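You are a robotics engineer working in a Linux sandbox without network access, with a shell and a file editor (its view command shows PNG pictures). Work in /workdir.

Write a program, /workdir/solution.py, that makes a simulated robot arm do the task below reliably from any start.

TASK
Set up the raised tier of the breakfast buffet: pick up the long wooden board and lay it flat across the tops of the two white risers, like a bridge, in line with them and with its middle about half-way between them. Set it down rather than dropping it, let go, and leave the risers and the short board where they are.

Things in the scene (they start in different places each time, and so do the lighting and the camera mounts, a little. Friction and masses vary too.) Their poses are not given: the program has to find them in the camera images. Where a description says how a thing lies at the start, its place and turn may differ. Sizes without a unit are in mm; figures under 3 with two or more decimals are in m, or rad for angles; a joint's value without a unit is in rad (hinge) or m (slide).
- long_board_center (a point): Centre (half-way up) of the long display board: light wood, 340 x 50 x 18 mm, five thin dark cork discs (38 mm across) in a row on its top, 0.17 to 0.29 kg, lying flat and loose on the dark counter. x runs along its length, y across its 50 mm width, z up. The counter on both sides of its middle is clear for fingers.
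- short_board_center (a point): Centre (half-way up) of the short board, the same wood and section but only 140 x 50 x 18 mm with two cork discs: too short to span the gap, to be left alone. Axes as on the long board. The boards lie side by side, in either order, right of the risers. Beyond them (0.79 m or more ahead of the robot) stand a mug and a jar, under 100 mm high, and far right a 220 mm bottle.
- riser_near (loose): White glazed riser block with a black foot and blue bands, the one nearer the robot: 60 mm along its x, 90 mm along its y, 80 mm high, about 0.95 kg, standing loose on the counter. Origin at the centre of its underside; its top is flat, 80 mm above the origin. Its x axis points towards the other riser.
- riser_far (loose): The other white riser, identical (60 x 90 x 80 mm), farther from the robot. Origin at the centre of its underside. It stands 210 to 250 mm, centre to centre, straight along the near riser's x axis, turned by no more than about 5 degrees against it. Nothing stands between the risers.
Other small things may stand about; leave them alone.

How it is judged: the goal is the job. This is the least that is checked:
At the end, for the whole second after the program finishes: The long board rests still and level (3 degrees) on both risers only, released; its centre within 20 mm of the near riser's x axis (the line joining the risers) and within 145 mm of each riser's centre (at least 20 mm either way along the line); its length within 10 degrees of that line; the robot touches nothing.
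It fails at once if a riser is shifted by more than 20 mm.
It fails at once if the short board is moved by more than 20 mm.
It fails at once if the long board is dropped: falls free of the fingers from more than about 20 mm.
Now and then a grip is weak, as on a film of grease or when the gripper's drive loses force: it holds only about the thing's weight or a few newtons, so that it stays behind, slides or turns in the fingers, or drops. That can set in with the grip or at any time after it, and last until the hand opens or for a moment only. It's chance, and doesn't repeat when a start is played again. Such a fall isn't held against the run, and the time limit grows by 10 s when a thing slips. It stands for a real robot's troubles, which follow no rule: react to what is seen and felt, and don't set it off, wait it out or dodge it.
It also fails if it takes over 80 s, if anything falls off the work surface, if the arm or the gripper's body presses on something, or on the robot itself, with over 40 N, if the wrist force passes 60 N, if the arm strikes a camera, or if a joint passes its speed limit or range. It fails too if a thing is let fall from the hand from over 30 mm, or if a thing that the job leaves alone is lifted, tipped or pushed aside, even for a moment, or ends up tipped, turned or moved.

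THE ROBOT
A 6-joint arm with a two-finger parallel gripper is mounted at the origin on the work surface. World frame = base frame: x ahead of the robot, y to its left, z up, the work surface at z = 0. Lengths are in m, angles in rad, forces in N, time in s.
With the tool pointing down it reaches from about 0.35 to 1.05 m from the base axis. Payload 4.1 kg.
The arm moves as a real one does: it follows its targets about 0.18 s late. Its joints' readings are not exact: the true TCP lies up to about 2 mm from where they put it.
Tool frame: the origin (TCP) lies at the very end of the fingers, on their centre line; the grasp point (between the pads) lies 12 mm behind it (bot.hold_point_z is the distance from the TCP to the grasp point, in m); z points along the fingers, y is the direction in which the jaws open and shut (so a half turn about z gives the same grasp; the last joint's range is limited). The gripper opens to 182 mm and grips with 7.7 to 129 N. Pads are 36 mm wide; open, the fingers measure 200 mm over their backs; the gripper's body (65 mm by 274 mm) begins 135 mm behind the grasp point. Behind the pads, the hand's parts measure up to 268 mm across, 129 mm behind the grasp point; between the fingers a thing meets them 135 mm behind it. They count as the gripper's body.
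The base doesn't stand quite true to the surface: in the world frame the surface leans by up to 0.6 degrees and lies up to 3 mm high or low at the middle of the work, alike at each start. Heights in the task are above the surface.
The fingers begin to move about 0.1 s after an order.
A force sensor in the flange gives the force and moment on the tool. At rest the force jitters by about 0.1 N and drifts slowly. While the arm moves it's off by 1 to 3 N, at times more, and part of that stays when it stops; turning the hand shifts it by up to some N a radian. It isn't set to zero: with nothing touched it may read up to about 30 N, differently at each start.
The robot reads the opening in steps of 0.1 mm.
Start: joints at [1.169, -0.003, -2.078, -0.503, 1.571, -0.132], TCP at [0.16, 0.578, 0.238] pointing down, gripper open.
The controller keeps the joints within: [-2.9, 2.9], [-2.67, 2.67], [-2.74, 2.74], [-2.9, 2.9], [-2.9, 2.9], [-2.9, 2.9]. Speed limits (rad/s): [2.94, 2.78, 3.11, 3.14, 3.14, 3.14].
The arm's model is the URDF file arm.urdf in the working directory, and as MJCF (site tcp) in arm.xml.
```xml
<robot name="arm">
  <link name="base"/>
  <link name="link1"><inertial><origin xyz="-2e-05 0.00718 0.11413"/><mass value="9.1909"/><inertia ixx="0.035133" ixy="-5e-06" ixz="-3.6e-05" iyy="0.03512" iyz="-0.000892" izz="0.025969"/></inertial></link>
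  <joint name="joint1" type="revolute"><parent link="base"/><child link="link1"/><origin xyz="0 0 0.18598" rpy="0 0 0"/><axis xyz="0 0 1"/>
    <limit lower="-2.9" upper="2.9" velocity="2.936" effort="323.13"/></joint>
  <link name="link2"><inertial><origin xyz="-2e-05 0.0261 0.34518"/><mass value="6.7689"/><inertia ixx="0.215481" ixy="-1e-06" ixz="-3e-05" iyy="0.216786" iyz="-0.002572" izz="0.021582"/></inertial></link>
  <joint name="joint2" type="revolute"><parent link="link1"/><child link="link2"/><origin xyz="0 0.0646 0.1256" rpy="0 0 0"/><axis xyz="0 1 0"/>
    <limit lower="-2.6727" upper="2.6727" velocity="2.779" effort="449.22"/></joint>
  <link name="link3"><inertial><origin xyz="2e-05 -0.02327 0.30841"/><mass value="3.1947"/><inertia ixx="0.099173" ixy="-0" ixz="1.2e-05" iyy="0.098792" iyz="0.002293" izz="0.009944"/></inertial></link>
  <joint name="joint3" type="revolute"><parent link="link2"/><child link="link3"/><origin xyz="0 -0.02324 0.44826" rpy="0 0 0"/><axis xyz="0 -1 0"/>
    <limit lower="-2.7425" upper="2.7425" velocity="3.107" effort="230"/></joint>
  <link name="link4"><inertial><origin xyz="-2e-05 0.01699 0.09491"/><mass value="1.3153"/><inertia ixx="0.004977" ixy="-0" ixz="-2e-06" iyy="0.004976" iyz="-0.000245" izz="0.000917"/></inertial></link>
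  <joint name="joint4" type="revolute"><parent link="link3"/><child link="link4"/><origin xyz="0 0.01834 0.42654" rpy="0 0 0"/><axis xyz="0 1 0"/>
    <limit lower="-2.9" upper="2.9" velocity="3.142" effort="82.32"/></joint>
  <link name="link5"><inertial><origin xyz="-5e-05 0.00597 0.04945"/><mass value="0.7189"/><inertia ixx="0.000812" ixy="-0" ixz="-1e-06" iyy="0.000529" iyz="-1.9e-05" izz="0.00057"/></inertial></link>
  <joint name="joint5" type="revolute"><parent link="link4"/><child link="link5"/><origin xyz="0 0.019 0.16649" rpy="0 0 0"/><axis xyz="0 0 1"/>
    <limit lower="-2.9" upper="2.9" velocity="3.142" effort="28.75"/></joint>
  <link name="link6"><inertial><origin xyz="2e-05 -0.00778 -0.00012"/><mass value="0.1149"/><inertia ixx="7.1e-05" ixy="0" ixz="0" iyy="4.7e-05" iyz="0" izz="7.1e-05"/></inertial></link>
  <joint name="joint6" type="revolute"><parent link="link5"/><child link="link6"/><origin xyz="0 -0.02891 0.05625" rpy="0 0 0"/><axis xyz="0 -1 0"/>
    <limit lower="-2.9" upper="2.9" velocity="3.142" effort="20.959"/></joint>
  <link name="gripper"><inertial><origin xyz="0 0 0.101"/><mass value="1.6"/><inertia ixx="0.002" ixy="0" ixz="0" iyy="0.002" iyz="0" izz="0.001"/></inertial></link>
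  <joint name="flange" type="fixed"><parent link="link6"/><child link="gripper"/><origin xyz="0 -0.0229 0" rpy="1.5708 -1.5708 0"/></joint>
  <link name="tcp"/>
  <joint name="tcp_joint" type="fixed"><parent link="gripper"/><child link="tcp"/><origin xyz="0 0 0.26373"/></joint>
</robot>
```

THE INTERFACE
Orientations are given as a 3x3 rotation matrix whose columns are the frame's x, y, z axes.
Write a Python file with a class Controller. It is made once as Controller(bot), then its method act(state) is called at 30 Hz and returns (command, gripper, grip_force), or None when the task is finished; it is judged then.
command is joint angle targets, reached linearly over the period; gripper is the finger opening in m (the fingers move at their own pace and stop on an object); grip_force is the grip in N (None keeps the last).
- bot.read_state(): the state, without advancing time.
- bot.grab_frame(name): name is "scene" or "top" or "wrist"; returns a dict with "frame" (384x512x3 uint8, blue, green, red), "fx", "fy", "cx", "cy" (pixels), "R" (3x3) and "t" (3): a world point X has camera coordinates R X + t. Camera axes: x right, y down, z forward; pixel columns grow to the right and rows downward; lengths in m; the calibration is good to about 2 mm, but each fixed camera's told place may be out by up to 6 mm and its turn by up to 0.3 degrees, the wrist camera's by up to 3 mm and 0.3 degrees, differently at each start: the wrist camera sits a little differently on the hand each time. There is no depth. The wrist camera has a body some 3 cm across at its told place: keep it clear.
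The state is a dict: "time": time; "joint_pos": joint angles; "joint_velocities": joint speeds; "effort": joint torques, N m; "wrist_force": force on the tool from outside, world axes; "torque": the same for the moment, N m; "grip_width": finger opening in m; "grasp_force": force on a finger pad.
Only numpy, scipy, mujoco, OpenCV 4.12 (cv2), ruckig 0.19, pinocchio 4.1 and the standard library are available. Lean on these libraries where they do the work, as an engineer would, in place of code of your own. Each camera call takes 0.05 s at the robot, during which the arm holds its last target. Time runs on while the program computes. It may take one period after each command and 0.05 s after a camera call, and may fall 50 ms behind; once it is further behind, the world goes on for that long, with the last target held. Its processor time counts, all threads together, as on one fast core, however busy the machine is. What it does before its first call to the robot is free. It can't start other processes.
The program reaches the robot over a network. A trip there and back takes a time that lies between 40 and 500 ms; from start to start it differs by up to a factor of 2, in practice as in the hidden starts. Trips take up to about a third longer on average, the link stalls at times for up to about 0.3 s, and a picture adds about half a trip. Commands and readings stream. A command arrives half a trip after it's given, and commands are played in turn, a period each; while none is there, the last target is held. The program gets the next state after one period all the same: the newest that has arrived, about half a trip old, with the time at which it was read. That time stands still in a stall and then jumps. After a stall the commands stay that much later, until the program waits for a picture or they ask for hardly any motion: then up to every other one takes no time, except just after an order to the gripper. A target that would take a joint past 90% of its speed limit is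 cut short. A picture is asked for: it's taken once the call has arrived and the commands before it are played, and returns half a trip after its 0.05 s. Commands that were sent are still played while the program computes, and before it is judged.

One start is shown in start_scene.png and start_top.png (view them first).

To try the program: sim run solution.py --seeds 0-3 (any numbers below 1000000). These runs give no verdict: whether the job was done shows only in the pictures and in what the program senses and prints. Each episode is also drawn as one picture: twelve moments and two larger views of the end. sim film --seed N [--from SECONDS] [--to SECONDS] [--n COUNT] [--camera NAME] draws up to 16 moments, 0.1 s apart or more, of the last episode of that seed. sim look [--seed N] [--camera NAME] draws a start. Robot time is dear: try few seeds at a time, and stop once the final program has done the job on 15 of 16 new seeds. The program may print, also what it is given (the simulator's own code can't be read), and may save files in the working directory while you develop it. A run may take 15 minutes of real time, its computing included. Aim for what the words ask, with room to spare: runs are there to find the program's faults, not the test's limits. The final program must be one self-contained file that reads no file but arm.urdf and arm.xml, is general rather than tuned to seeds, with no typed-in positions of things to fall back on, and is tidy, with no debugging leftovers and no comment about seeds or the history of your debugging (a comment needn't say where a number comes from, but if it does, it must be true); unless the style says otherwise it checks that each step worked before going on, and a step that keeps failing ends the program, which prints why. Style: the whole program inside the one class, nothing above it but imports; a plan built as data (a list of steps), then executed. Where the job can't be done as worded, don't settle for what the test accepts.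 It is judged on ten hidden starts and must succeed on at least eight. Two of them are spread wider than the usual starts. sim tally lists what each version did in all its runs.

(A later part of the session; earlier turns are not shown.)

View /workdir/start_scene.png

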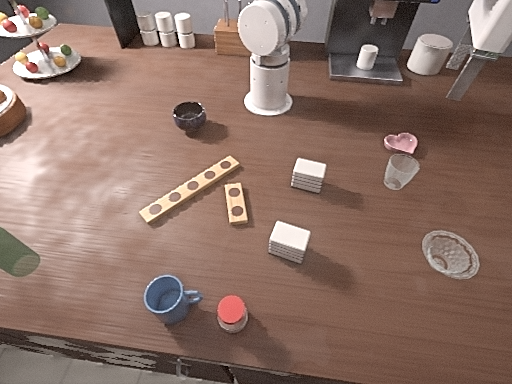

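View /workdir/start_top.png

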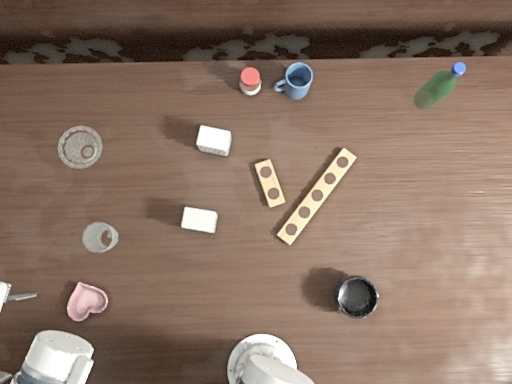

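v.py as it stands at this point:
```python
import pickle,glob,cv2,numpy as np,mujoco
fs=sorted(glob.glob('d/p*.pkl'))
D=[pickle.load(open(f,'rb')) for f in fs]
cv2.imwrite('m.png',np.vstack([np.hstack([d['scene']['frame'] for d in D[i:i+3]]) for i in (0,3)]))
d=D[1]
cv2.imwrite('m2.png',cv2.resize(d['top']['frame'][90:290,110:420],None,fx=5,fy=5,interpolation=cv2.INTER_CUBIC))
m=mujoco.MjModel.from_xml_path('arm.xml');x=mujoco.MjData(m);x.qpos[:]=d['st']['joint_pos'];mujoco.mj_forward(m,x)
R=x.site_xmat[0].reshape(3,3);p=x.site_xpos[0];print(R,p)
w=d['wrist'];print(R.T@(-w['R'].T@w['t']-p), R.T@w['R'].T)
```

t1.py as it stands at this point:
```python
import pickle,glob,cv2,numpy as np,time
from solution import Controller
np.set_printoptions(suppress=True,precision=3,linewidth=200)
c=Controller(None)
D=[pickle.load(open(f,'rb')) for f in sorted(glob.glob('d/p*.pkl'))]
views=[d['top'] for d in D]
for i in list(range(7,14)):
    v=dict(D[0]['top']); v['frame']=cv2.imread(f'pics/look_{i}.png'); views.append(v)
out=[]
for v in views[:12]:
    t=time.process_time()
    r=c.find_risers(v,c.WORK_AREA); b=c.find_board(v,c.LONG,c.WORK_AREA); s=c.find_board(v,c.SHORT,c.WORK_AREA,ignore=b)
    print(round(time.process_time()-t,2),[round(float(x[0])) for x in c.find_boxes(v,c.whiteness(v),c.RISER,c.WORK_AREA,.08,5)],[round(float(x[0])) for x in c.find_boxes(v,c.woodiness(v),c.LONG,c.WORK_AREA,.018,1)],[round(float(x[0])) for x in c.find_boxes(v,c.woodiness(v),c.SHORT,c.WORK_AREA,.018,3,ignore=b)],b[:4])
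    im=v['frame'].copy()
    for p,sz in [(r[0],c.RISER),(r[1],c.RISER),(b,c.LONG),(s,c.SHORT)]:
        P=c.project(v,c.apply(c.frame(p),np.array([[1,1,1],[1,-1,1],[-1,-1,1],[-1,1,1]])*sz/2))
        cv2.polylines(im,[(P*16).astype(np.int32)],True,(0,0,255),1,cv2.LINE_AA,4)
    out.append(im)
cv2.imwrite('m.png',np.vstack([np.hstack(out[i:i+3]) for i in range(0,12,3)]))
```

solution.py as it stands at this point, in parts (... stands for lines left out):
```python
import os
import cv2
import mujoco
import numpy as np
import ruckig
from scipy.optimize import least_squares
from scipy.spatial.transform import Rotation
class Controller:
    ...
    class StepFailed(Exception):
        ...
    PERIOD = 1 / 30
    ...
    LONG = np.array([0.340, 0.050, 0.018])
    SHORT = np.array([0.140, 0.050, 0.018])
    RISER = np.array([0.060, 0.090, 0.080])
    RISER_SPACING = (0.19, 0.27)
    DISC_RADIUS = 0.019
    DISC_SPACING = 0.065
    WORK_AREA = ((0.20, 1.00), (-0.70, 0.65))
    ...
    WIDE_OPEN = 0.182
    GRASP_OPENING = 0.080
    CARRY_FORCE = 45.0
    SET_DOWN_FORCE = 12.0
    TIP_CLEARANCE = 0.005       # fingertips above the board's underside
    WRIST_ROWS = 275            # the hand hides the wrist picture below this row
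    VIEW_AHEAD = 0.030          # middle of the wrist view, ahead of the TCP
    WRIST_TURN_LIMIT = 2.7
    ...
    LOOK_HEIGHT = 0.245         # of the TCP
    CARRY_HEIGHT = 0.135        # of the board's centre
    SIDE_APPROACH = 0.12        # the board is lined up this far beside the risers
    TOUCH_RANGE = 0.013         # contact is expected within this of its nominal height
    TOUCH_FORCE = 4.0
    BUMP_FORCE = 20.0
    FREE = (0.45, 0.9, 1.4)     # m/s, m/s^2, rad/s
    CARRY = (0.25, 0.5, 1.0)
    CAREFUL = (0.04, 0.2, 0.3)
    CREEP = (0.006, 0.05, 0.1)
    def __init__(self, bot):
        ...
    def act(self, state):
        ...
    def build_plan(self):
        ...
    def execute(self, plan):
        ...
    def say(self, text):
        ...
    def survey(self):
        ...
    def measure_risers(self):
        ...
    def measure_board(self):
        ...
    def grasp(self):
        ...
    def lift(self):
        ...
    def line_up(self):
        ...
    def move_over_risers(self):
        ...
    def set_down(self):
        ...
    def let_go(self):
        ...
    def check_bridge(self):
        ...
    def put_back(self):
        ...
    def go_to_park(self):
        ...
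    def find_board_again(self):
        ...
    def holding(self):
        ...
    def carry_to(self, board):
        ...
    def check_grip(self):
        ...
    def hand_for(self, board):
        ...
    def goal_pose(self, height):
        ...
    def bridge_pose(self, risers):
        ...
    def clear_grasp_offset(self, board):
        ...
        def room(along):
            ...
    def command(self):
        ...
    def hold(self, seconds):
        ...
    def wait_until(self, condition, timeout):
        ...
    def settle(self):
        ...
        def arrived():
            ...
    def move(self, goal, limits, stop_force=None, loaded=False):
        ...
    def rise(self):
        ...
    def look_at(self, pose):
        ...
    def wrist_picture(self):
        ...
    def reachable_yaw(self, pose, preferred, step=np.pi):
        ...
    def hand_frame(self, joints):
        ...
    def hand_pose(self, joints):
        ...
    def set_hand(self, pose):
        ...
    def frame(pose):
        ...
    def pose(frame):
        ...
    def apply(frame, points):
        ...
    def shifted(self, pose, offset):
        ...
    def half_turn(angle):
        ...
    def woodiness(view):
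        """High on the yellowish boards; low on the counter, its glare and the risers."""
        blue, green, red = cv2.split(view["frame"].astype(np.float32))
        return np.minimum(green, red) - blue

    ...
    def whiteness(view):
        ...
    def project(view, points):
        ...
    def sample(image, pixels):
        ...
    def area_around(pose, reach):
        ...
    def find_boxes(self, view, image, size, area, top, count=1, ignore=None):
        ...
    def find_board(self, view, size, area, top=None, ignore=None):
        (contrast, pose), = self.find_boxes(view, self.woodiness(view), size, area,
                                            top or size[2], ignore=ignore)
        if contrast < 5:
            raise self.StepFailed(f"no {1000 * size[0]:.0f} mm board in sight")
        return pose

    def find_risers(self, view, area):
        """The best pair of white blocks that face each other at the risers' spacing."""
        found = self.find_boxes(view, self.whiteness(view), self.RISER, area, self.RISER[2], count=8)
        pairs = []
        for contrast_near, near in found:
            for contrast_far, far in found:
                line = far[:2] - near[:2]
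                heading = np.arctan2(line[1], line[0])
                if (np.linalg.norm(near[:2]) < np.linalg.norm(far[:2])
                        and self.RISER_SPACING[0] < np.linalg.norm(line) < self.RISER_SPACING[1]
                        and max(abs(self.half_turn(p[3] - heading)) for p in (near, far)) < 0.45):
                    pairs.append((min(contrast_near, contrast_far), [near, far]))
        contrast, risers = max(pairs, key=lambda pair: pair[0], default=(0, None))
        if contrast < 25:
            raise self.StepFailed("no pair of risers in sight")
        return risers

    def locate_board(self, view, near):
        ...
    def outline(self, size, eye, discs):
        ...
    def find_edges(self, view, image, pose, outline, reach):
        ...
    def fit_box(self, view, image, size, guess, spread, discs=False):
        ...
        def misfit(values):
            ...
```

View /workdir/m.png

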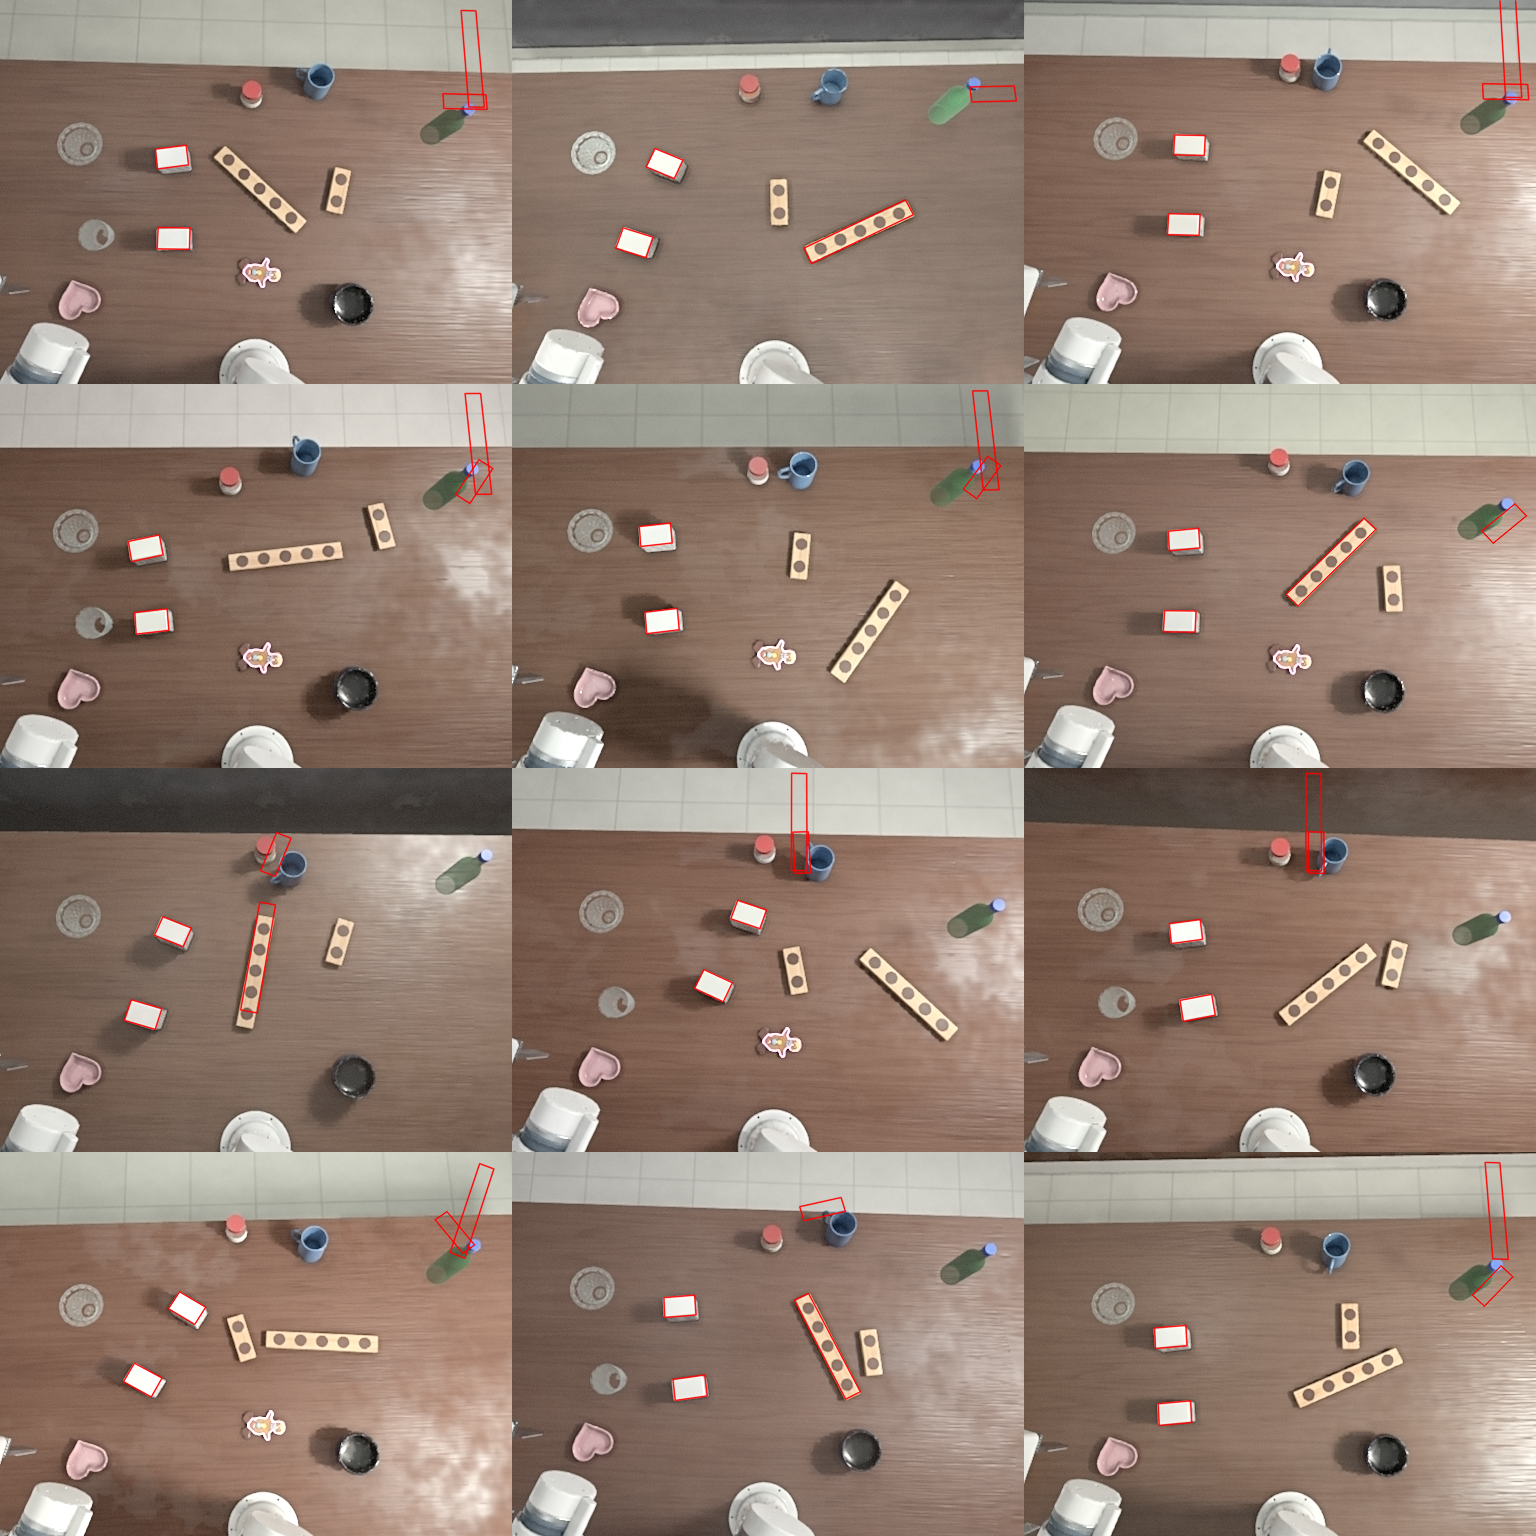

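```bash
cd /workdir; cat > v.py <<'E'
import cv2,numpy as np
rows=[]
for i in (1,7,10,6):
    im=cv2.imread(f'pics/look_{i}.png'); b,g,r=cv2.split(im.astype(np.float32))
    y=np.minimum(g,r)-b
    f=g*np.clip((cv2.GaussianBlur(y,(0,0),1)-np.median(y))/12,0,1)
    rows.append(np.hstack([y*5,(r-b)*2.5,f]))
    print(np.median(y),np.percentile(y,[99,99.7]))
cv2.imwrite('m.png',np.vstack(rows).clip(0,255).astype(np.uint8))
E
python3 v.py
```

View /workdir/m.png

```text
12.0 [25. 37.]
13.0 [22. 31.]
16.0 [27. 37.]
15.0 [26.93 37.  ]
```

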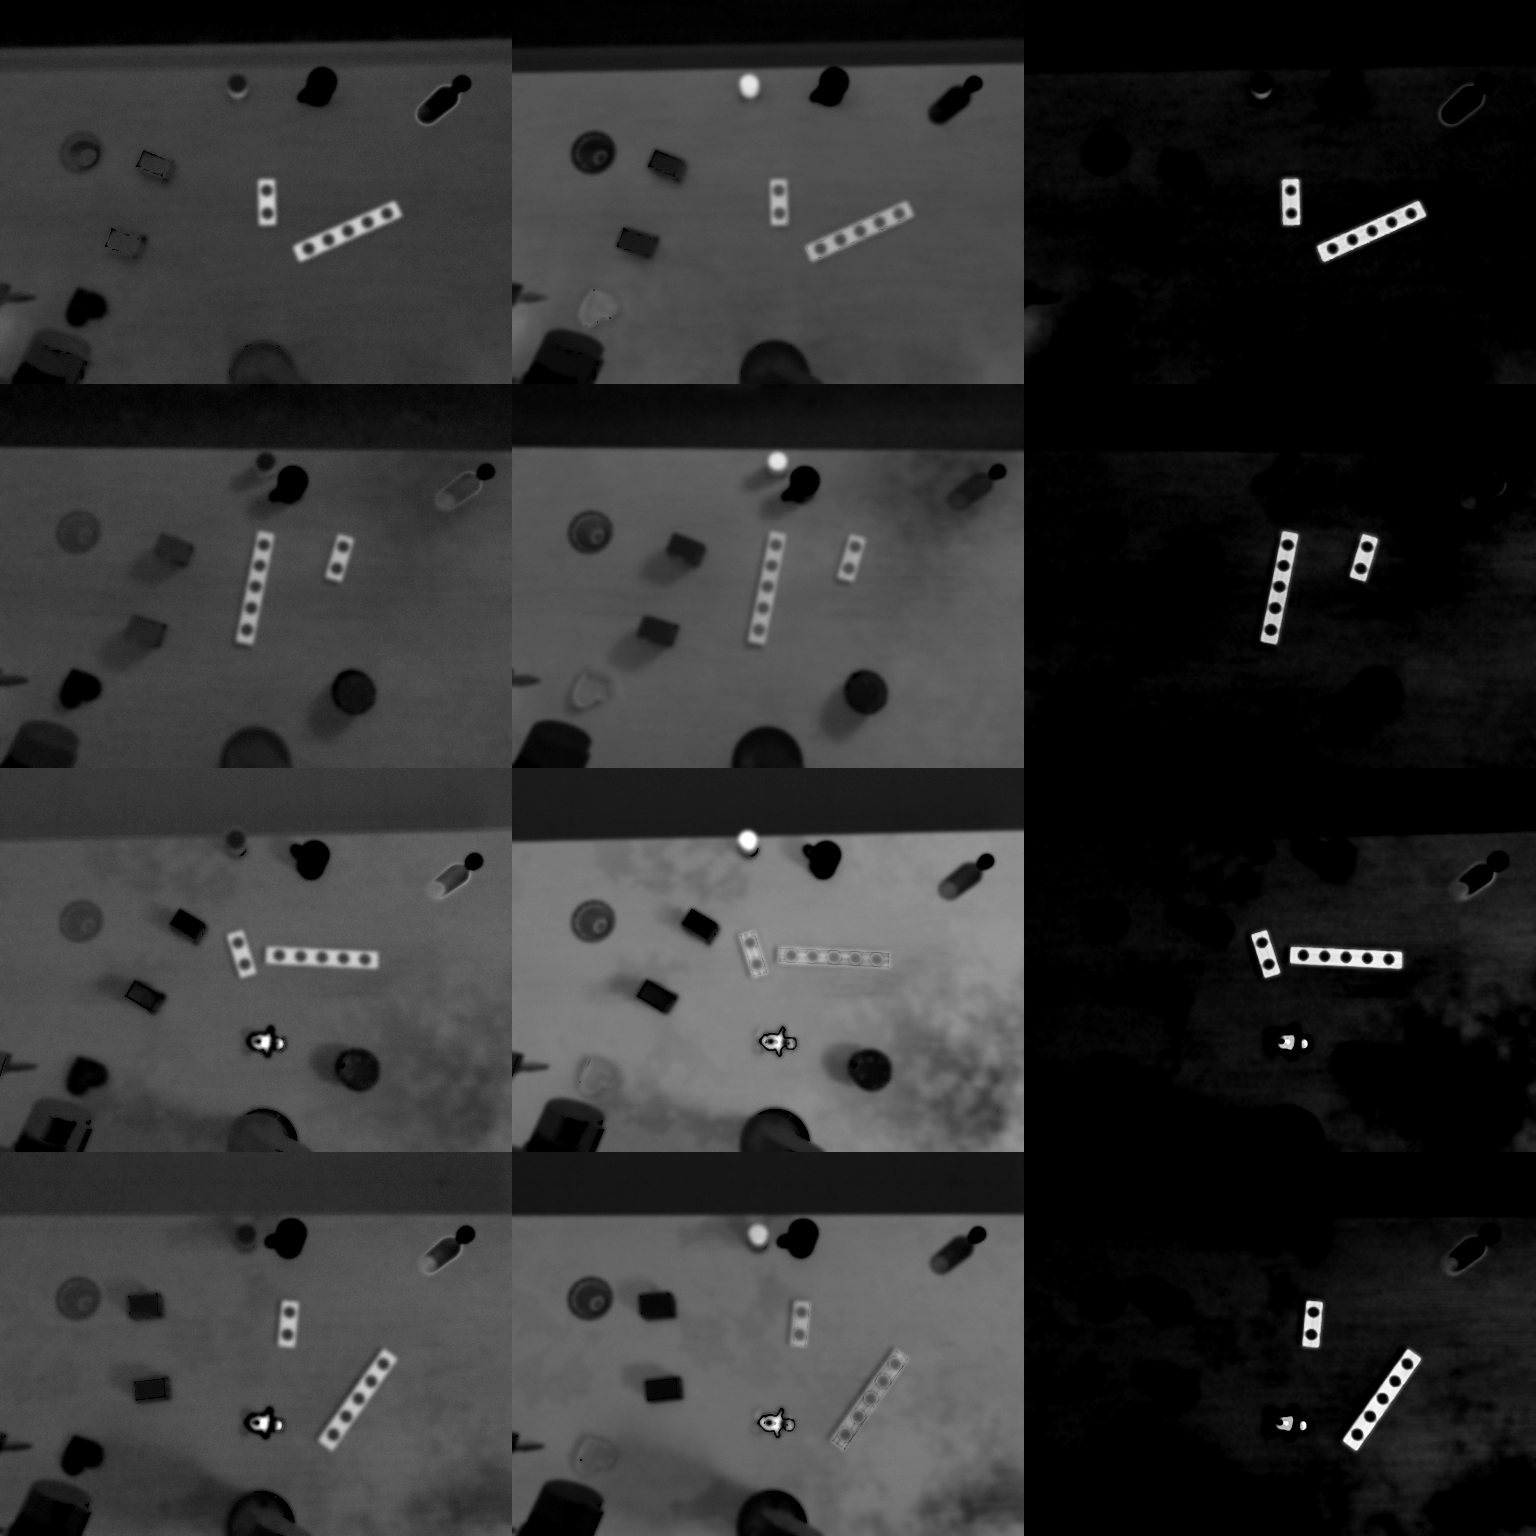

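```bash
cd /workdir; python3 - <<'E'
s=open('solution.py').read()
s=s.replace('''        """High on the yellowish boards; low on the counter, its glare and the risers."""
        blue, green, red = cv2.split(view["frame"].astype(np.float32))
        return np.minimum(green, red) - blue
''','''        """Brightness where the picture is yellower than the counter: the boards, but no glare."""
        blue, green, red = cv2.split(view["frame"].astype(np.float32))
        yellow = cv2.GaussianBlur(np.minimum(green, red) - blue, (0, 0), 1)
        return green * np.clip((yellow - np.median(yellow[::4, ::4])) / 12, 0, 1)
''').replace("if contrast < 5:","if contrast < 25:")
open('solution.py','w').write(s)
E
python3 t1.py; cat solution.py dev_tail.py > dev.py; sim run dev.py --seeds 1
```

```text
1.04 [125, 111, 54, 53, 52] [101] [101, 69, 62] [ 0.548 -0.008  0.009  0.838]
1.08 [117, 116, 50, 43, 43] [105] [109, 70, 64] [ 0.404 -0.252  0.009 -1.152]
1.12 [111, 101, 55, 54, 53] [102] [104, 74, 65] [ 0.584 -0.368  0.009  0.838]
1.07 [125, 117, 61, 55, 51] [96] [108, 69, 67] [ 0.592 -0.088  0.009 -1.466]
0.9 [140, 106, 67, 66, 61] [110] [107, 75, 68] [ 0.356 -0.296  0.009 -0.681]
0.99 [111, 98, 55, 50, 48] [104] [111, 77, 67] [ 0.576 -0.136  0.009 -0.785]
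1.12 [113, 104, 52, 48, 47] [82] [91, 68, 65] [ 0.504  0.004  0.009 -0.157]
1.07 [129, 116, 69, 64, 63] [89] [95, 68, 59] [ 0.412 -0.456  0.009  0.838]
1.1 [131, 126, 64, 58, 56] [103] [115, 76, 74] [ 0.468 -0.148  0.009 -0.89 ]
1.18 [131, 123, 73, 60, 58] [92] [110, 77, 72] [ 0.548 -0.2    0.009  1.518]
1.0 [119, 113, 56, 52, 52] [97] [107, 71, 69] [ 0.532 -0.18   0.009  0.471]
0.95 [115, 106, 60, 54, 54] [99] [95, 70, 67] [ 0.436 -0.204  0.009 -1.152]
seed 1: ran (31.48 s, 0.89 s of it while the program computed)
  peaks (forces smoothed over 0.04 s; joint_speed as a share of its limit): {'wrist_N': 23.46, 'joint_speed': 0.37}
  printed:
    id 355242057
     fit t=4.0 [383.4 393.1  40.  -20.4  -0.    0. ] q=1.00 
     fit t=4.0 [610.1 310.3  39.9 -23.4   0.   -0. ] q=1.00 
     fit t=7.2 [ 409.  -261.2    7.7  -67.7    0.4   -7.2] q=1.00 
     fit t=15.5 [ 410.1 -259.5  136.6  -67.6    1.     0. ] q=0.91 [-0.6  1.3  5.9  0.1  0.6 -0. ]
     fit t=19.2 [456.1 238.5 135.9 -20.1  -0.2  -0. ] q=0.92 [-0.1  1.4  6.8  0.1  0.5 -0. ]
     fit t=21.5 [497.5 351.3 135.6 -20.1  -0.5  -0. ] q=0.94 [ 0.3  1.6  7.3  0.1 -0.  -0. ]
     fit t=23.3 [496.1 353.1 101.8 -20.1  -0.1  -0. ] q=0.91 [ 0.4  1.8  7.2  0.1 -0.1 -0. ]
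     fit t=29.8 [498.8 353.9  90.6 -20.2   0.9  -0.7] q=1.00 
    [ 29.8 s] board off by 1.2 mm along, 2.8 mm across, 1.7 mm up; skew -0.1 deg, slope 0.9 deg
    [ 29.8 s] done: the board bridges the risers
seed 1 drawn, picture: /workdir/pics/film_7_1.png
1 run
```

View /workdir/pics/film_7_1.png

```bash
cd /workdir; cat > show.py <<'E'
import pickle,sys,cv2,numpy as np
from solution import Controller
np.set_printoptions(suppress=True,precision=2,linewidth=200)
c=Controller(None)
d=pickle.load(open(f'd/r{sys.argv[1]}.pkl','rb'))
ims=[]
for i,(n,t,v) in enumerate(d['frames']):
    im=v['frame'].copy()
    fs=[f for f in d['fits'] if f[0]==i]
    if fs and fs[0][1][0]>.3: fs=[max(fs,key=lambda f:f[-1])]
    for _,sz,g,sp,k,p,q in fs:
        P=c.project(v,c.apply(c.frame(p),c.outline(sz,np.zeros(3),k.get('discs',False))[0]))
        for x,y in P.round().astype(int):
            if 0<=x<512 and 0<=y<384: im[y,x]=(255,0,0)
    cv2.putText(im,'%.1f'%t,(5,375),0,.7,(0,0,255),2)
    ims.append(im)
while len(ims)%3: ims.append(ims[0]*0)
cv2.imwrite('m.png',np.vstack([np.hstack(ims[i:i+3]) for i in range(0,len(ims),3)]))
if len(sys.argv)>2:
  for st,h,m,o,f in [l for l in d['log'] if float(sys.argv[2])<l[0]['time']<float(sys.argv[3])][::int(sys.argv[4])]:
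    print('%.2f cmd z %.1f z %.1f'%(st['time'],h[2]*1e3,m[2]*1e3),st['wrist_force'],st['torque'],'w %.1f gf %.1f'%(st['grip_width']*1e3,st['grasp_force']),o,f)
E
python3 show.py 355242057 7 28 4
```

View /workdir/m.png

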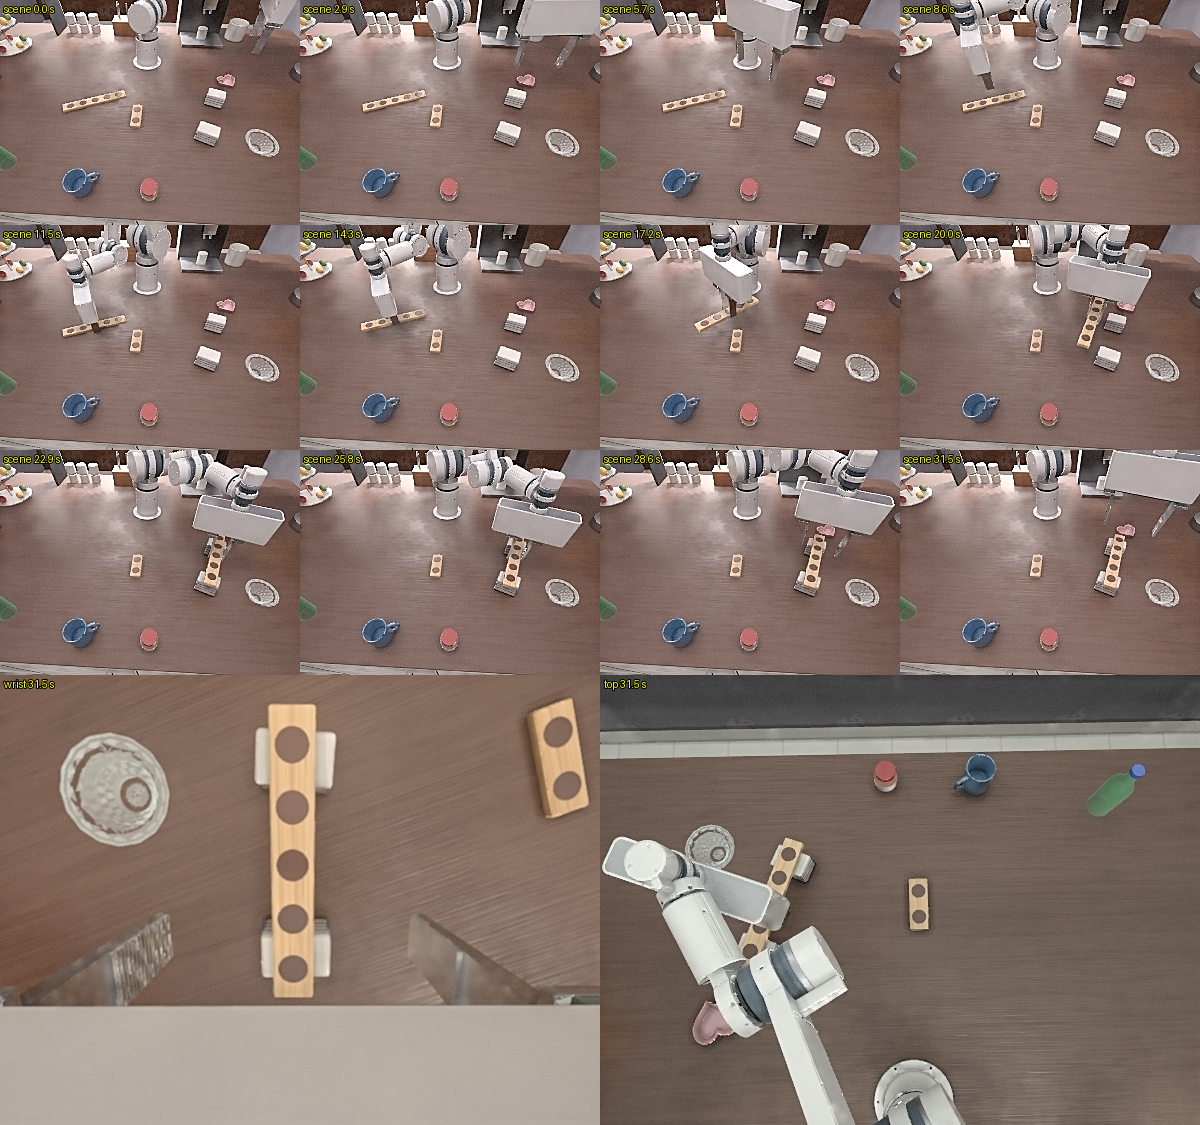

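```text
7.17 cmd z 245.0 z 244.9 [-4.21 -3.14 -3.25] [ 0.05  0.02 -0.07] w 182.0 gf 0.0 0.08 45.0
7.46 cmd z 241.0 z 245.0 [-4.66 -3.35 -2.79] [ 0.03  0.04 -0.08] w 182.0 gf 0.0 0.08 45.0
7.59 cmd z 223.8 z 245.0 [-4.82 -3.19 -2.96] [ 0.04  0.03 -0.08] w 182.0 gf 0.0 0.08 45.0
7.72 cmd z 192.8 z 245.0 [-4.56 -3.17 -3.03] [ 0.05  0.03 -0.09] w 182.0 gf 0.0 0.08 45.0
7.86 cmd z 157.1 z 245.0 [-4.57 -3.24 -2.96] [ 0.05  0.03 -0.08] w 182.0 gf 0.0 0.08 45.0
7.99 cmd z 129.1 z 245.2 [-4.5  -2.85 -2.07] [ 0.06  0.08 -0.07] w 158.9 gf 0.0 0.08 45.0
8.12 cmd z 115.7 z 243.3 [-3.65 -2.92 -0.63] [ 0.06  0.02 -0.07] w 126.1 gf 0.0 0.08 45.0
8.26 cmd z 113.7 z 223.8 [-5.08 -3.66 -1.72] [ 0.1   0.07 -0.09] w 92.9 gf 0.0 0.08 45.0
8.39 cmd z 112.5 z 191.3 [-4.57 -3.36 -2.35] [ 0.06  0.03 -0.08] w 80.8 gf 0.0 0.08 45.0
8.53 cmd z 104.7 z 156.4 [-4.48 -3.17 -4.31] [ 0.02  0.02 -0.07] w 80.0 gf 0.0 0.08 45.0
8.66 cmd z 88.2 z 130.1 [-4.73 -3.2  -4.86] [ 0.    0.01 -0.07] w 80.0 gf 0.0 0.08 45.0
8.79 cmd z 66.3 z 118.5 [-4.02 -3.06 -3.75] [-0.    0.01 -0.09] w 80.0 gf 0.0 0.08 45.0
8.93 cmd z 45.9 z 116.3 [-4.83 -3.17 -2.6 ] [ 0.03  0.03 -0.09] w 80.0 gf 0.0 0.08 45.0
9.06 cmd z 33.2 z 113.6 [-3.7  -3.24 -2.02] [ 0.04  0.03 -0.07] w 80.0 gf 0.0 0.08 45.0
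9.19 cmd z 28.9 z 102.8 [-4.16 -3.01 -1.19] [ 0.04  0.03 -0.08] w 80.0 gf 0.0 0.08 45.0
9.32 cmd z 28.7 z 84.8 [-4.64 -3.07 -2.05] [ 0.04  0.02 -0.07] w 80.0 gf 0.0 0.08 45.0
9.46 cmd z 28.7 z 63.0 [-4.42 -2.5  -3.72] [ 0.03  0.   -0.06] w 80.0 gf 0.0 0.08 45.0
9.59 cmd z 28.7 z 43.6 [-4.34 -2.67 -3.1 ] [ 0.03  0.02 -0.08] w 80.0 gf 0.0 0.08 45.0
9.72 cmd z 28.7 z 32.2 [-4.21 -3.43 -3.54] [ 0.02  0.02 -0.07] w 80.0 gf 0.0 0.08 45.0
9.86 cmd z 28.7 z 29.4 [-4.73 -3.42 -3.27] [ 0.03  0.02 -0.08] w 80.0 gf 0.0 0.08 45.0
9.99 cmd z 28.7 z 29.8 [-4.91 -3.51 -3.52] [ 0.03  0.02 -0.09] w 80.0 gf 0.0 0.08 45.0
10.12 cmd z 28.7 z 29.9 [-4.49 -3.16 -2.59] [ 0.06  0.02 -0.08] w 80.0 gf 0.0 0.08 45.0
10.26 cmd z 28.5 z 29.2 [-4.11 -3.37 -3.07] [ 0.04  0.03 -0.07] w 80.0 gf 0.0 0.08 45.0
10.39 cmd z 26.2 z 28.8 [-4.26 -3.44 -3.04] [ 0.02  0.03 -0.07] w 80.0 gf 0.0 0.08 45.0
10.53 cmd z 21.4 z 28.7 [-4.36 -3.22 -2.75] [ 0.03  0.03 -0.07] w 80.0 gf 0.0 0.08 45.0
10.66 cmd z 16.0 z 28.7 [-4.07 -3.12 -2.63] [ 0.03  0.02 -0.07] w 80.0 gf 0.0 0.08 45.0
10.79 cmd z 10.7 z 28.7 [-3.95 -3.31 -2.48] [ 0.01  0.02 -0.07] w 80.0 gf 0.0 0.08 45.0
10.93 cmd z 5.9 z 28.2 [-3.94 -3.27 -2.85] [ 0.03  0.02 -0.07] w 80.0 gf 0.0 0.08 45.0
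11.06 cmd z 3.8 z 25.2 [-4.52 -2.84 -2.42] [ 0.03  0.02 -0.07] w 80.0 gf 0.0 0.08 45.0
11.19 cmd z 3.7 z 19.9 [-4.47 -3.05 -2.22] [ 0.02  0.02 -0.07] w 80.0 gf 0.0 0.08 45.0
11.32 cmd z 3.7 z 14.3 [-4.2  -2.59 -2.76] [ 0.02  0.01 -0.08] w 80.0 gf 0.0 0.08 45.0
11.46 cmd z 3.7 z 9.1 [-4.11 -3.39 -2.56] [ 0.02  0.02 -0.08] w 80.0 gf 0.0 0.08 45.0
11.59 cmd z 3.7 z 5.0 [-4.53 -3.09 -3.1 ] [ 0.03  0.02 -0.08] w 80.0 gf 0.0 0.08 45.0
11.72 cmd z 3.7 z 3.6 [-4.41 -3.58 -3.22] [ 0.04  0.01 -0.09] w 80.0 gf 0.0 0.08 45.0
11.86 cmd z 3.7 z 3.8 [-4.55 -3.68 -2.97] [ 0.03  0.02 -0.09] w 80.0 gf 0.0 0.08 45.0
11.99 cmd z 3.7 z 3.9 [-4.18 -3.94 -2.98] [ 0.03  0.02 -0.09] w 80.0 gf 0.0 0.08 45.0
12.12 cmd z 3.7 z 3.9 [-4.2  -3.88 -3.2 ] [ 0.03  0.02 -0.08] w 80.0 gf 0.0 0.08 45.0
12.26 cmd z 3.7 z 3.9 [-4.42 -3.58 -3.  ] [ 0.03  0.02 -0.08] w 80.0 gf 0.0 0.0 45.0
12.39 cmd z 3.7 z 3.9 [-4.16 -3.86 -3.2 ] [ 0.03  0.02 -0.08] w 80.0 gf 0.0 0.0 45.0
12.53 cmd z 3.7 z 3.9 [-4.37 -3.84 -3.02] [ 0.02  0.03 -0.08] w 80.0 gf 0.0 0.0 45.0
12.66 cmd z 3.7 z 3.9 [-4.43 -3.83 -2.6 ] [ 0.02 -0.   -0.08] w 80.0 gf 0.0 0.0 45.0
12.79 cmd z 3.7 z 3.5 [-4.81 -3.46 -2.83] [ 0.03  0.04 -0.08] w 71.5 gf 0.0 0.0 45.0
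12.93 cmd z 3.7 z 3.4 [-4.48 -4.05 -4.17] [-0.08  0.18 -0.07] w 49.8 gf 45.0 0.0 45.0
13.06 cmd z 3.7 z 3.4 [-4.12 -3.39 -3.98] [ 0.03  0.02 -0.07] w 49.8 gf 45.0 0.0 45.0
13.19 cmd z 3.7 z 3.4 [-4.   -3.28 -4.18] [ 0.03  0.02 -0.07] w 49.8 gf 45.0 0.0 45.0
13.32 cmd z 6.0 z 3.4 [-3.87 -3.24 -4.06] [ 0.04  0.02 -0.07] w 49.8 gf 45.0 0.0 45.0
13.46 cmd z 16.0 z 3.4 [-3.8  -3.19 -3.95] [ 0.03  0.02 -0.08] w 49.8 gf 45.0 0.0 45.0
13.59 cmd z 34.9 z 3.4 [-3.77 -3.36 -3.78] [ 0.02  0.01 -0.07] w 49.8 gf 45.0 0.0 45.0
13.72 cmd z 61.3 z 3.4 [-3.97 -3.19 -4.03] [ 0.02  0.02 -0.07] w 49.8 gf 45.0 0.0 45.0
13.86 cmd z 89.3 z 3.4 [-3.9  -3.11 -4.13] [ 0.02  0.02 -0.08] w 49.8 gf 45.0 0.0 45.0
13.99 cmd z 111.8 z 5.8 [-3.52 -3.54 -6.43] [ 0.04  0.03 -0.07] w 49.8 gf 45.0 0.0 45.0
14.12 cmd z 125.6 z 17.6 [-4.1  -3.25 -5.88] [-0.   -0.02 -0.08] w 49.8 gf 45.0 0.0 45.0
14.26 cmd z 130.6 z 35.7 [-5.34 -3.4  -5.44] [ 0.07  0.07 -0.08] w 49.8 gf 45.0 0.0 45.0
14.39 cmd z 131.0 z 61.6 [-4.53 -3.63 -4.6 ] [ 0.02  0.01 -0.08] w 49.8 gf 45.0 0.0 45.0
14.53 cmd z 131.0 z 88.9 [-4.72 -2.59 -4.84] [ 0.02 -0.01 -0.08] w 49.8 gf 45.0 0.0 45.0
14.66 cmd z 131.0 z 109.7 [-3.99 -3.47 -4.62] [ 0.04  0.01 -0.09] w 49.8 gf 45.0 0.0 45.0
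15.49 cmd z 131.0 z 130.7 [-4.21 -3.4  -5.42] [ 0.04  0.02 -0.08] w 49.8 gf 45.0 0.0 45.0
15.62 cmd z 131.0 z 130.9 [-4.48 -3.49 -5.83] [ 0.04  0.03 -0.08] w 49.8 gf 45.0 0.0 45.0
15.76 cmd z 130.9 z 131.0 [-4.63 -3.3  -5.75] [ 0.05  0.02 -0.09] w 49.8 gf 45.0 0.0 45.0
15.89 cmd z 130.9 z 131.0 [-4.84 -3.3  -5.94] [ 0.06  0.02 -0.07] w 49.8 gf 45.0 0.0 45.0
16.02 cmd z 130.7 z 131.0 [-4.89 -3.31 -5.62] [ 0.04  0.03 -0.09] w 49.8 gf 45.0 0.0 45.0
16.16 cmd z 130.6 z 131.5 [-5.2  -3.94 -5.97] [-0.04  0.09 -0.08] w 49.8 gf 45.0 0.0 45.0
16.29 cmd z 130.5 z 134.6 [-3.94 -4.74 -4.21] [-0.16 -0.01 -0.09] w 49.8 gf 45.0 0.0 45.0
16.43 cmd z 130.4 z 134.9 [-3.67 -5.29 -4.67] [-0.1   0.02 -0.08] w 49.8 gf 45.0 0.0 45.0
16.56 cmd z 130.2 z 132.4 [-4.81 -4.48 -7.04] [ 0.    0.08 -0.09] w 49.8 gf 45.0 0.0 45.0
16.69 cmd z 130.1 z 132.4 [-3.43 -4.59 -4.98] [ 0.01  0.03 -0.08] w 49.8 gf 45.0 0.0 45.0
16.82 cmd z 130.0 z 132.6 [-4.54 -3.22 -6.08] [ 0.04  0.05 -0.1 ] w 49.8 gf 45.0 0.0 45.0
16.96 cmd z 129.9 z 132.5 [-3.88 -4.49 -3.48] [ 0.04  0.05 -0.1 ] w 49.8 gf 45.0 0.0 45.0
17.09 cmd z 129.7 z 132.4 [-4.76 -4.33 -5.56] [ 0.05  0.06 -0.1 ] w 49.8 gf 45.0 0.0 45.0
17.23 cmd z 129.6 z 132.2 [-4.27 -4.01 -6.55] [ 0.02  0.07 -0.09] w 49.8 gf 45.0 0.0 45.0
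17.36 cmd z 129.5 z 131.9 [-4.07 -5.71 -6.77] [ 0.04  0.05 -0.1 ] w 49.8 gf 45.0 0.0 45.0
17.49 cmd z 129.4 z 130.7 [-3.69 -5.58 -4.66] [ 0.03  0.02 -0.1 ] w 49.8 gf 45.0 0.0 45.0
17.62 cmd z 129.2 z 126.8 [-5.4  -4.83 -5.49] [ 0.05  0.12 -0.11] w 49.8 gf 45.0 0.0 45.0
17.76 cmd z 129.2 z 126.8 [-4.65 -5.28 -4.69] [ 0.04  0.04 -0.12] w 49.8 gf 45.0 0.0 45.0
17.89 cmd z 129.1 z 126.9 [-3.37 -4.48 -4.3 ] [ 0.04  0.04 -0.12] w 49.8 gf 45.0 0.0 45.0
18.02 cmd z 129.1 z 126.8 [-3.84 -5.16 -5.4 ] [ 0.04  0.06 -0.12] w 49.8 gf 45.0 0.0 45.0
18.16 cmd z 129.1 z 126.8 [-4.2  -5.18 -4.84] [ 0.11  0.05 -0.11] w 49.8 gf 45.0 0.0 45.0
18.29 cmd z 129.1 z 126.6 [-3.44 -5.37 -5.84] [ 0.15  0.06 -0.13] w 49.8 gf 45.0 0.0 45.0
18.43 cmd z 129.1 z 127.1 [-4.42 -5.12 -5.13] [ 0.14  0.1  -0.12] w 49.8 gf 45.0 0.0 45.0
19.27 cmd z 129.1 z 129.0 [-3.99 -7.05 -5.14] [ 0.02  0.09 -0.12] w 49.8 gf 45.0 0.0 45.0
19.40 cmd z 129.1 z 129.1 [-3.59 -6.86 -5.24] [ 0.02  0.09 -0.13] w 49.8 gf 45.0 0.0 45.0
19.53 cmd z 129.0 z 129.1 [-3.59 -6.97 -5.17] [ 0.02  0.09 -0.13] w 49.8 gf 45.0 0.0 45.0
19.67 cmd z 128.8 z 129.1 [-4.45 -6.32 -5.13] [ 0.04  0.1  -0.13] w 49.8 gf 45.0 0.0 45.0
19.80 cmd z 128.6 z 129.1 [-4.16 -6.82 -5.13] [ 0.02  0.09 -0.14] w 49.8 gf 45.0 0.0 45.0
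19.93 cmd z 128.4 z 129.1 [-4.51 -7.14 -5.24] [-0.05  0.14 -0.13] w 49.8 gf 45.0 0.0 45.0
20.07 cmd z 128.3 z 129.3 [-5.35 -7.35 -5.13] [-0.08  0.15 -0.13] w 49.8 gf 45.0 0.0 45.0
20.20 cmd z 128.2 z 129.5 [-4.77 -6.04 -4.48] [-0.09  0.15 -0.13] w 49.8 gf 45.0 0.0 45.0
20.33 cmd z 128.2 z 130.1 [-4.24 -6.58 -5.62] [-0.03  0.14 -0.12] w 49.8 gf 45.0 0.0 45.0
20.47 cmd z 128.2 z 130.4 [-3.25 -6.28 -5.85] [ 0.05  0.09 -0.13] w 49.8 gf 45.0 0.0 45.0
20.60 cmd z 128.2 z 129.8 [-4.51 -6.08 -5.17] [ 0.13  0.04 -0.13] w 49.8 gf 45.0 0.0 45.0
20.73 cmd z 128.2 z 128.7 [-3.81 -5.26 -5.1 ] [ 0.13  0.07 -0.12] w 49.8 gf 45.0 0.0 45.0
21.57 cmd z 127.0 z 128.0 [-3.92 -6.15 -4.87] [ 0.03  0.09 -0.12] w 49.8 gf 45.0 0.0 45.0
21.70 cmd z 119.4 z 128.0 [-3.75 -6.07 -4.73] [ 0.03  0.09 -0.12] w 49.8 gf 45.0 0.0 45.0
21.83 cmd z 107.2 z 128.0 [-3.79 -6.02 -4.6 ] [ 0.02  0.08 -0.12] w 49.8 gf 45.0 0.0 45.0
21.97 cmd z 97.4 z 128.1 [-3.75 -5.9  -4.83] [ 0.02  0.09 -0.12] w 49.8 gf 45.0 0.0 45.0
22.10 cmd z 94.6 z 127.9 [-3.75 -5.78 -4.17] [ 0.02  0.07 -0.11] w 49.8 gf 45.0 0.0 45.0
22.23 cmd z 94.6 z 124.5 [-4.22 -6.55 -5.73] [-0.06  0.24 -0.12] w 49.8 gf 45.0 0.0 45.0
22.37 cmd z 94.6 z 119.3 [-3.73 -5.49 -3.18] [ 0.08 -0.   -0.11] w 49.8 gf 45.0 0.0 45.0
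22.50 cmd z 94.6 z 106.6 [-4.53 -6.14 -4.59] [ 0.02  0.06 -0.13] w 49.8 gf 45.0 0.0 45.0
23.34 cmd z 94.6 z 94.6 [-4.12 -5.48 -4.46] [ 0.01  0.07 -0.11] w 49.8 gf 45.0 0.0 12.0
23.48 cmd z 94.6 z 94.6 [-3.79 -5.52 -4.56] [ 0.01  0.06 -0.11] w 49.8 gf 45.0 0.0 12.0
23.61 cmd z 94.4 z 94.6 [-3.78 -5.46 -4.54] [ 0.01  0.06 -0.1 ] w 49.8 gf 45.0 0.0 12.0
23.74 cmd z 93.6 z 94.6 [-3.82 -5.56 -4.61] [ 0.01  0.06 -0.11] w 49.9 gf 12.0 0.0 12.0
23.88 cmd z 92.8 z 94.6 [-3.86 -5.68 -4.66] [ 0.01  0.06 -0.12] w 49.9 gf 12.0 0.0 12.0
24.01 cmd z 92.0 z 94.6 [-3.85 -5.44 -4.94] [ 0.01  0.06 -0.11] w 49.9 gf 12.0 0.0 12.0
24.14 cmd z 91.2 z 94.6 [-3.97 -5.51 -5.38] [ 0.03  0.08 -0.12] w 49.9 gf 12.0 0.0 12.0
24.27 cmd z 90.4 z 94.9 [-3.78 -5.66 -4.22] [ 0.04  0.04 -0.11] w 49.9 gf 12.0 0.0 12.0
24.41 cmd z 89.6 z 94.3 [-4.16 -5.45 -5.48] [ 0.01  0.09 -0.11] w 49.9 gf 12.0 0.0 12.0
24.54 cmd z 88.8 z 92.6 [-3.57 -6.12 -5.51] [ 0.    0.09 -0.11] w 49.9 gf 12.0 0.0 12.0
24.68 cmd z 88.0 z 91.6 [-3.55 -5.61 -5.03] [ 0.02  0.07 -0.12] w 49.9 gf 12.0 0.0 12.0
24.81 cmd z 87.2 z 91.0 [-3.5  -5.7  -4.65] [ 0.01  0.07 -0.11] w 49.9 gf 12.0 0.0 12.0
24.94 cmd z 86.4 z 90.2 [-3.47 -5.77 -4.97] [ 0.02  0.07 -0.11] w 49.9 gf 12.0 0.0 12.0
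25.07 cmd z 85.6 z 89.4 [-3.39 -5.92 -4.72] [ 0.01  0.07 -0.11] w 49.9 gf 12.0 0.0 12.0
25.21 cmd z 84.8 z 88.6 [-3.64 -5.68 -4.18] [ 0.01  0.06 -0.11] w 49.9 gf 12.0 0.0 12.0
25.34 cmd z 84.0 z 87.8 [-3.7  -5.56 -4.65] [ 0.01  0.07 -0.1 ] w 49.9 gf 12.0 0.0 12.0
25.48 cmd z 83.2 z 87.1 [-3.74 -5.52 -4.74] [ 0.01  0.07 -0.11] w 49.9 gf 12.0 0.0 12.0
25.61 cmd z 82.4 z 86.3 [-3.59 -5.72 -4.7 ] [ 0.01  0.06 -0.12] w 49.9 gf 12.0 0.0 12.0
25.74 cmd z 81.6 z 85.5 [-3.59 -6.15 -3.41] [ 0.06  0.3  -0.08] w 49.9 gf 12.0 0.0 12.0
25.88 cmd z 81.1 z 84.9 [-3.43 -6.68 -0.01] [-0.17  0.23 -0.07] w 49.9 gf 12.0 0.0 12.0
26.01 cmd z 82.8 z 84.8 [-5.32 -7.23  6.02] [-0.1   0.64 -0.07] w 49.9 gf 12.0 0.0 12.0
26.14 cmd z 84.8 z 84.8 [-7.74 -7.84 12.92] [-0.43  1.28 -0.11] w 49.9 gf 12.0 0.0 12.0
26.27 cmd z 84.9 z 84.7 [-8.08 -7.87 18.23] [-0.58  1.45 -0.12] w 49.9 gf 12.0 0.08 12.0
26.41 cmd z 84.9 z 84.5 [-8.32 -8.81 19.43] [-0.83  1.31 -0.14] w 49.9 gf 12.0 0.08 12.0
26.54 cmd z 84.9 z 84.3 [-7.13 -9.19 19.29] [-0.95  1.   -0.13] w 49.9 gf 12.0 0.08 12.0
26.68 cmd z 84.9 z 84.4 [-7.14 -9.35 19.6 ] [-0.97  0.99 -0.12] w 49.9 gf 12.0 0.08 12.0
26.81 cmd z 84.9 z 83.7 [-4.99 -7.06 -5.32] [-0.09  0.21 -0.12] w 52.8 gf 0.0 0.08 12.0
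26.94 cmd z 84.9 z 82.7 [-4.15 -5.99 -3.44] [ 0.01  0.09 -0.12] w 76.2 gf 0.0 0.08 12.0
27.07 cmd z 87.2 z 82.8 [-3.6  -5.77 -3.24] [ 0.01  0.05 -0.12] w 79.8 gf 0.0 0.08 12.0
27.21 cmd z 97.1 z 84.0 [-3.66 -6.42 -3.44] [ 0.01  0.07 -0.12] w 80.0 gf 0.0 0.08 12.0
27.34 cmd z 112.7 z 84.5 [-3.63 -5.97 -3.4 ] [-0.    0.06 -0.12] w 80.0 gf 0.0 0.08 12.0
27.48 cmd z 127.0 z 84.6 [-3.81 -5.9  -3.49] [ 0.02  0.07 -0.12] w 80.0 gf 0.0 0.08 12.0
27.61 cmd z 134.0 z 84.8 [-3.52 -5.75 -3.34] [ 0.01  0.05 -0.12] w 80.0 gf 0.0 0.08 12.0
27.74 cmd z 134.9 z 87.5 [-4.15 -5.75 -3.4 ] [ 0.02  0.04 -0.12] w 80.0 gf 0.0 0.08 12.0
27.88 cmd z 136.9 z 97.4 [-4.61 -6.18 -5.11] [ 0.    0.11 -0.12] w 80.0 gf 0.0 0.182 12.0
```

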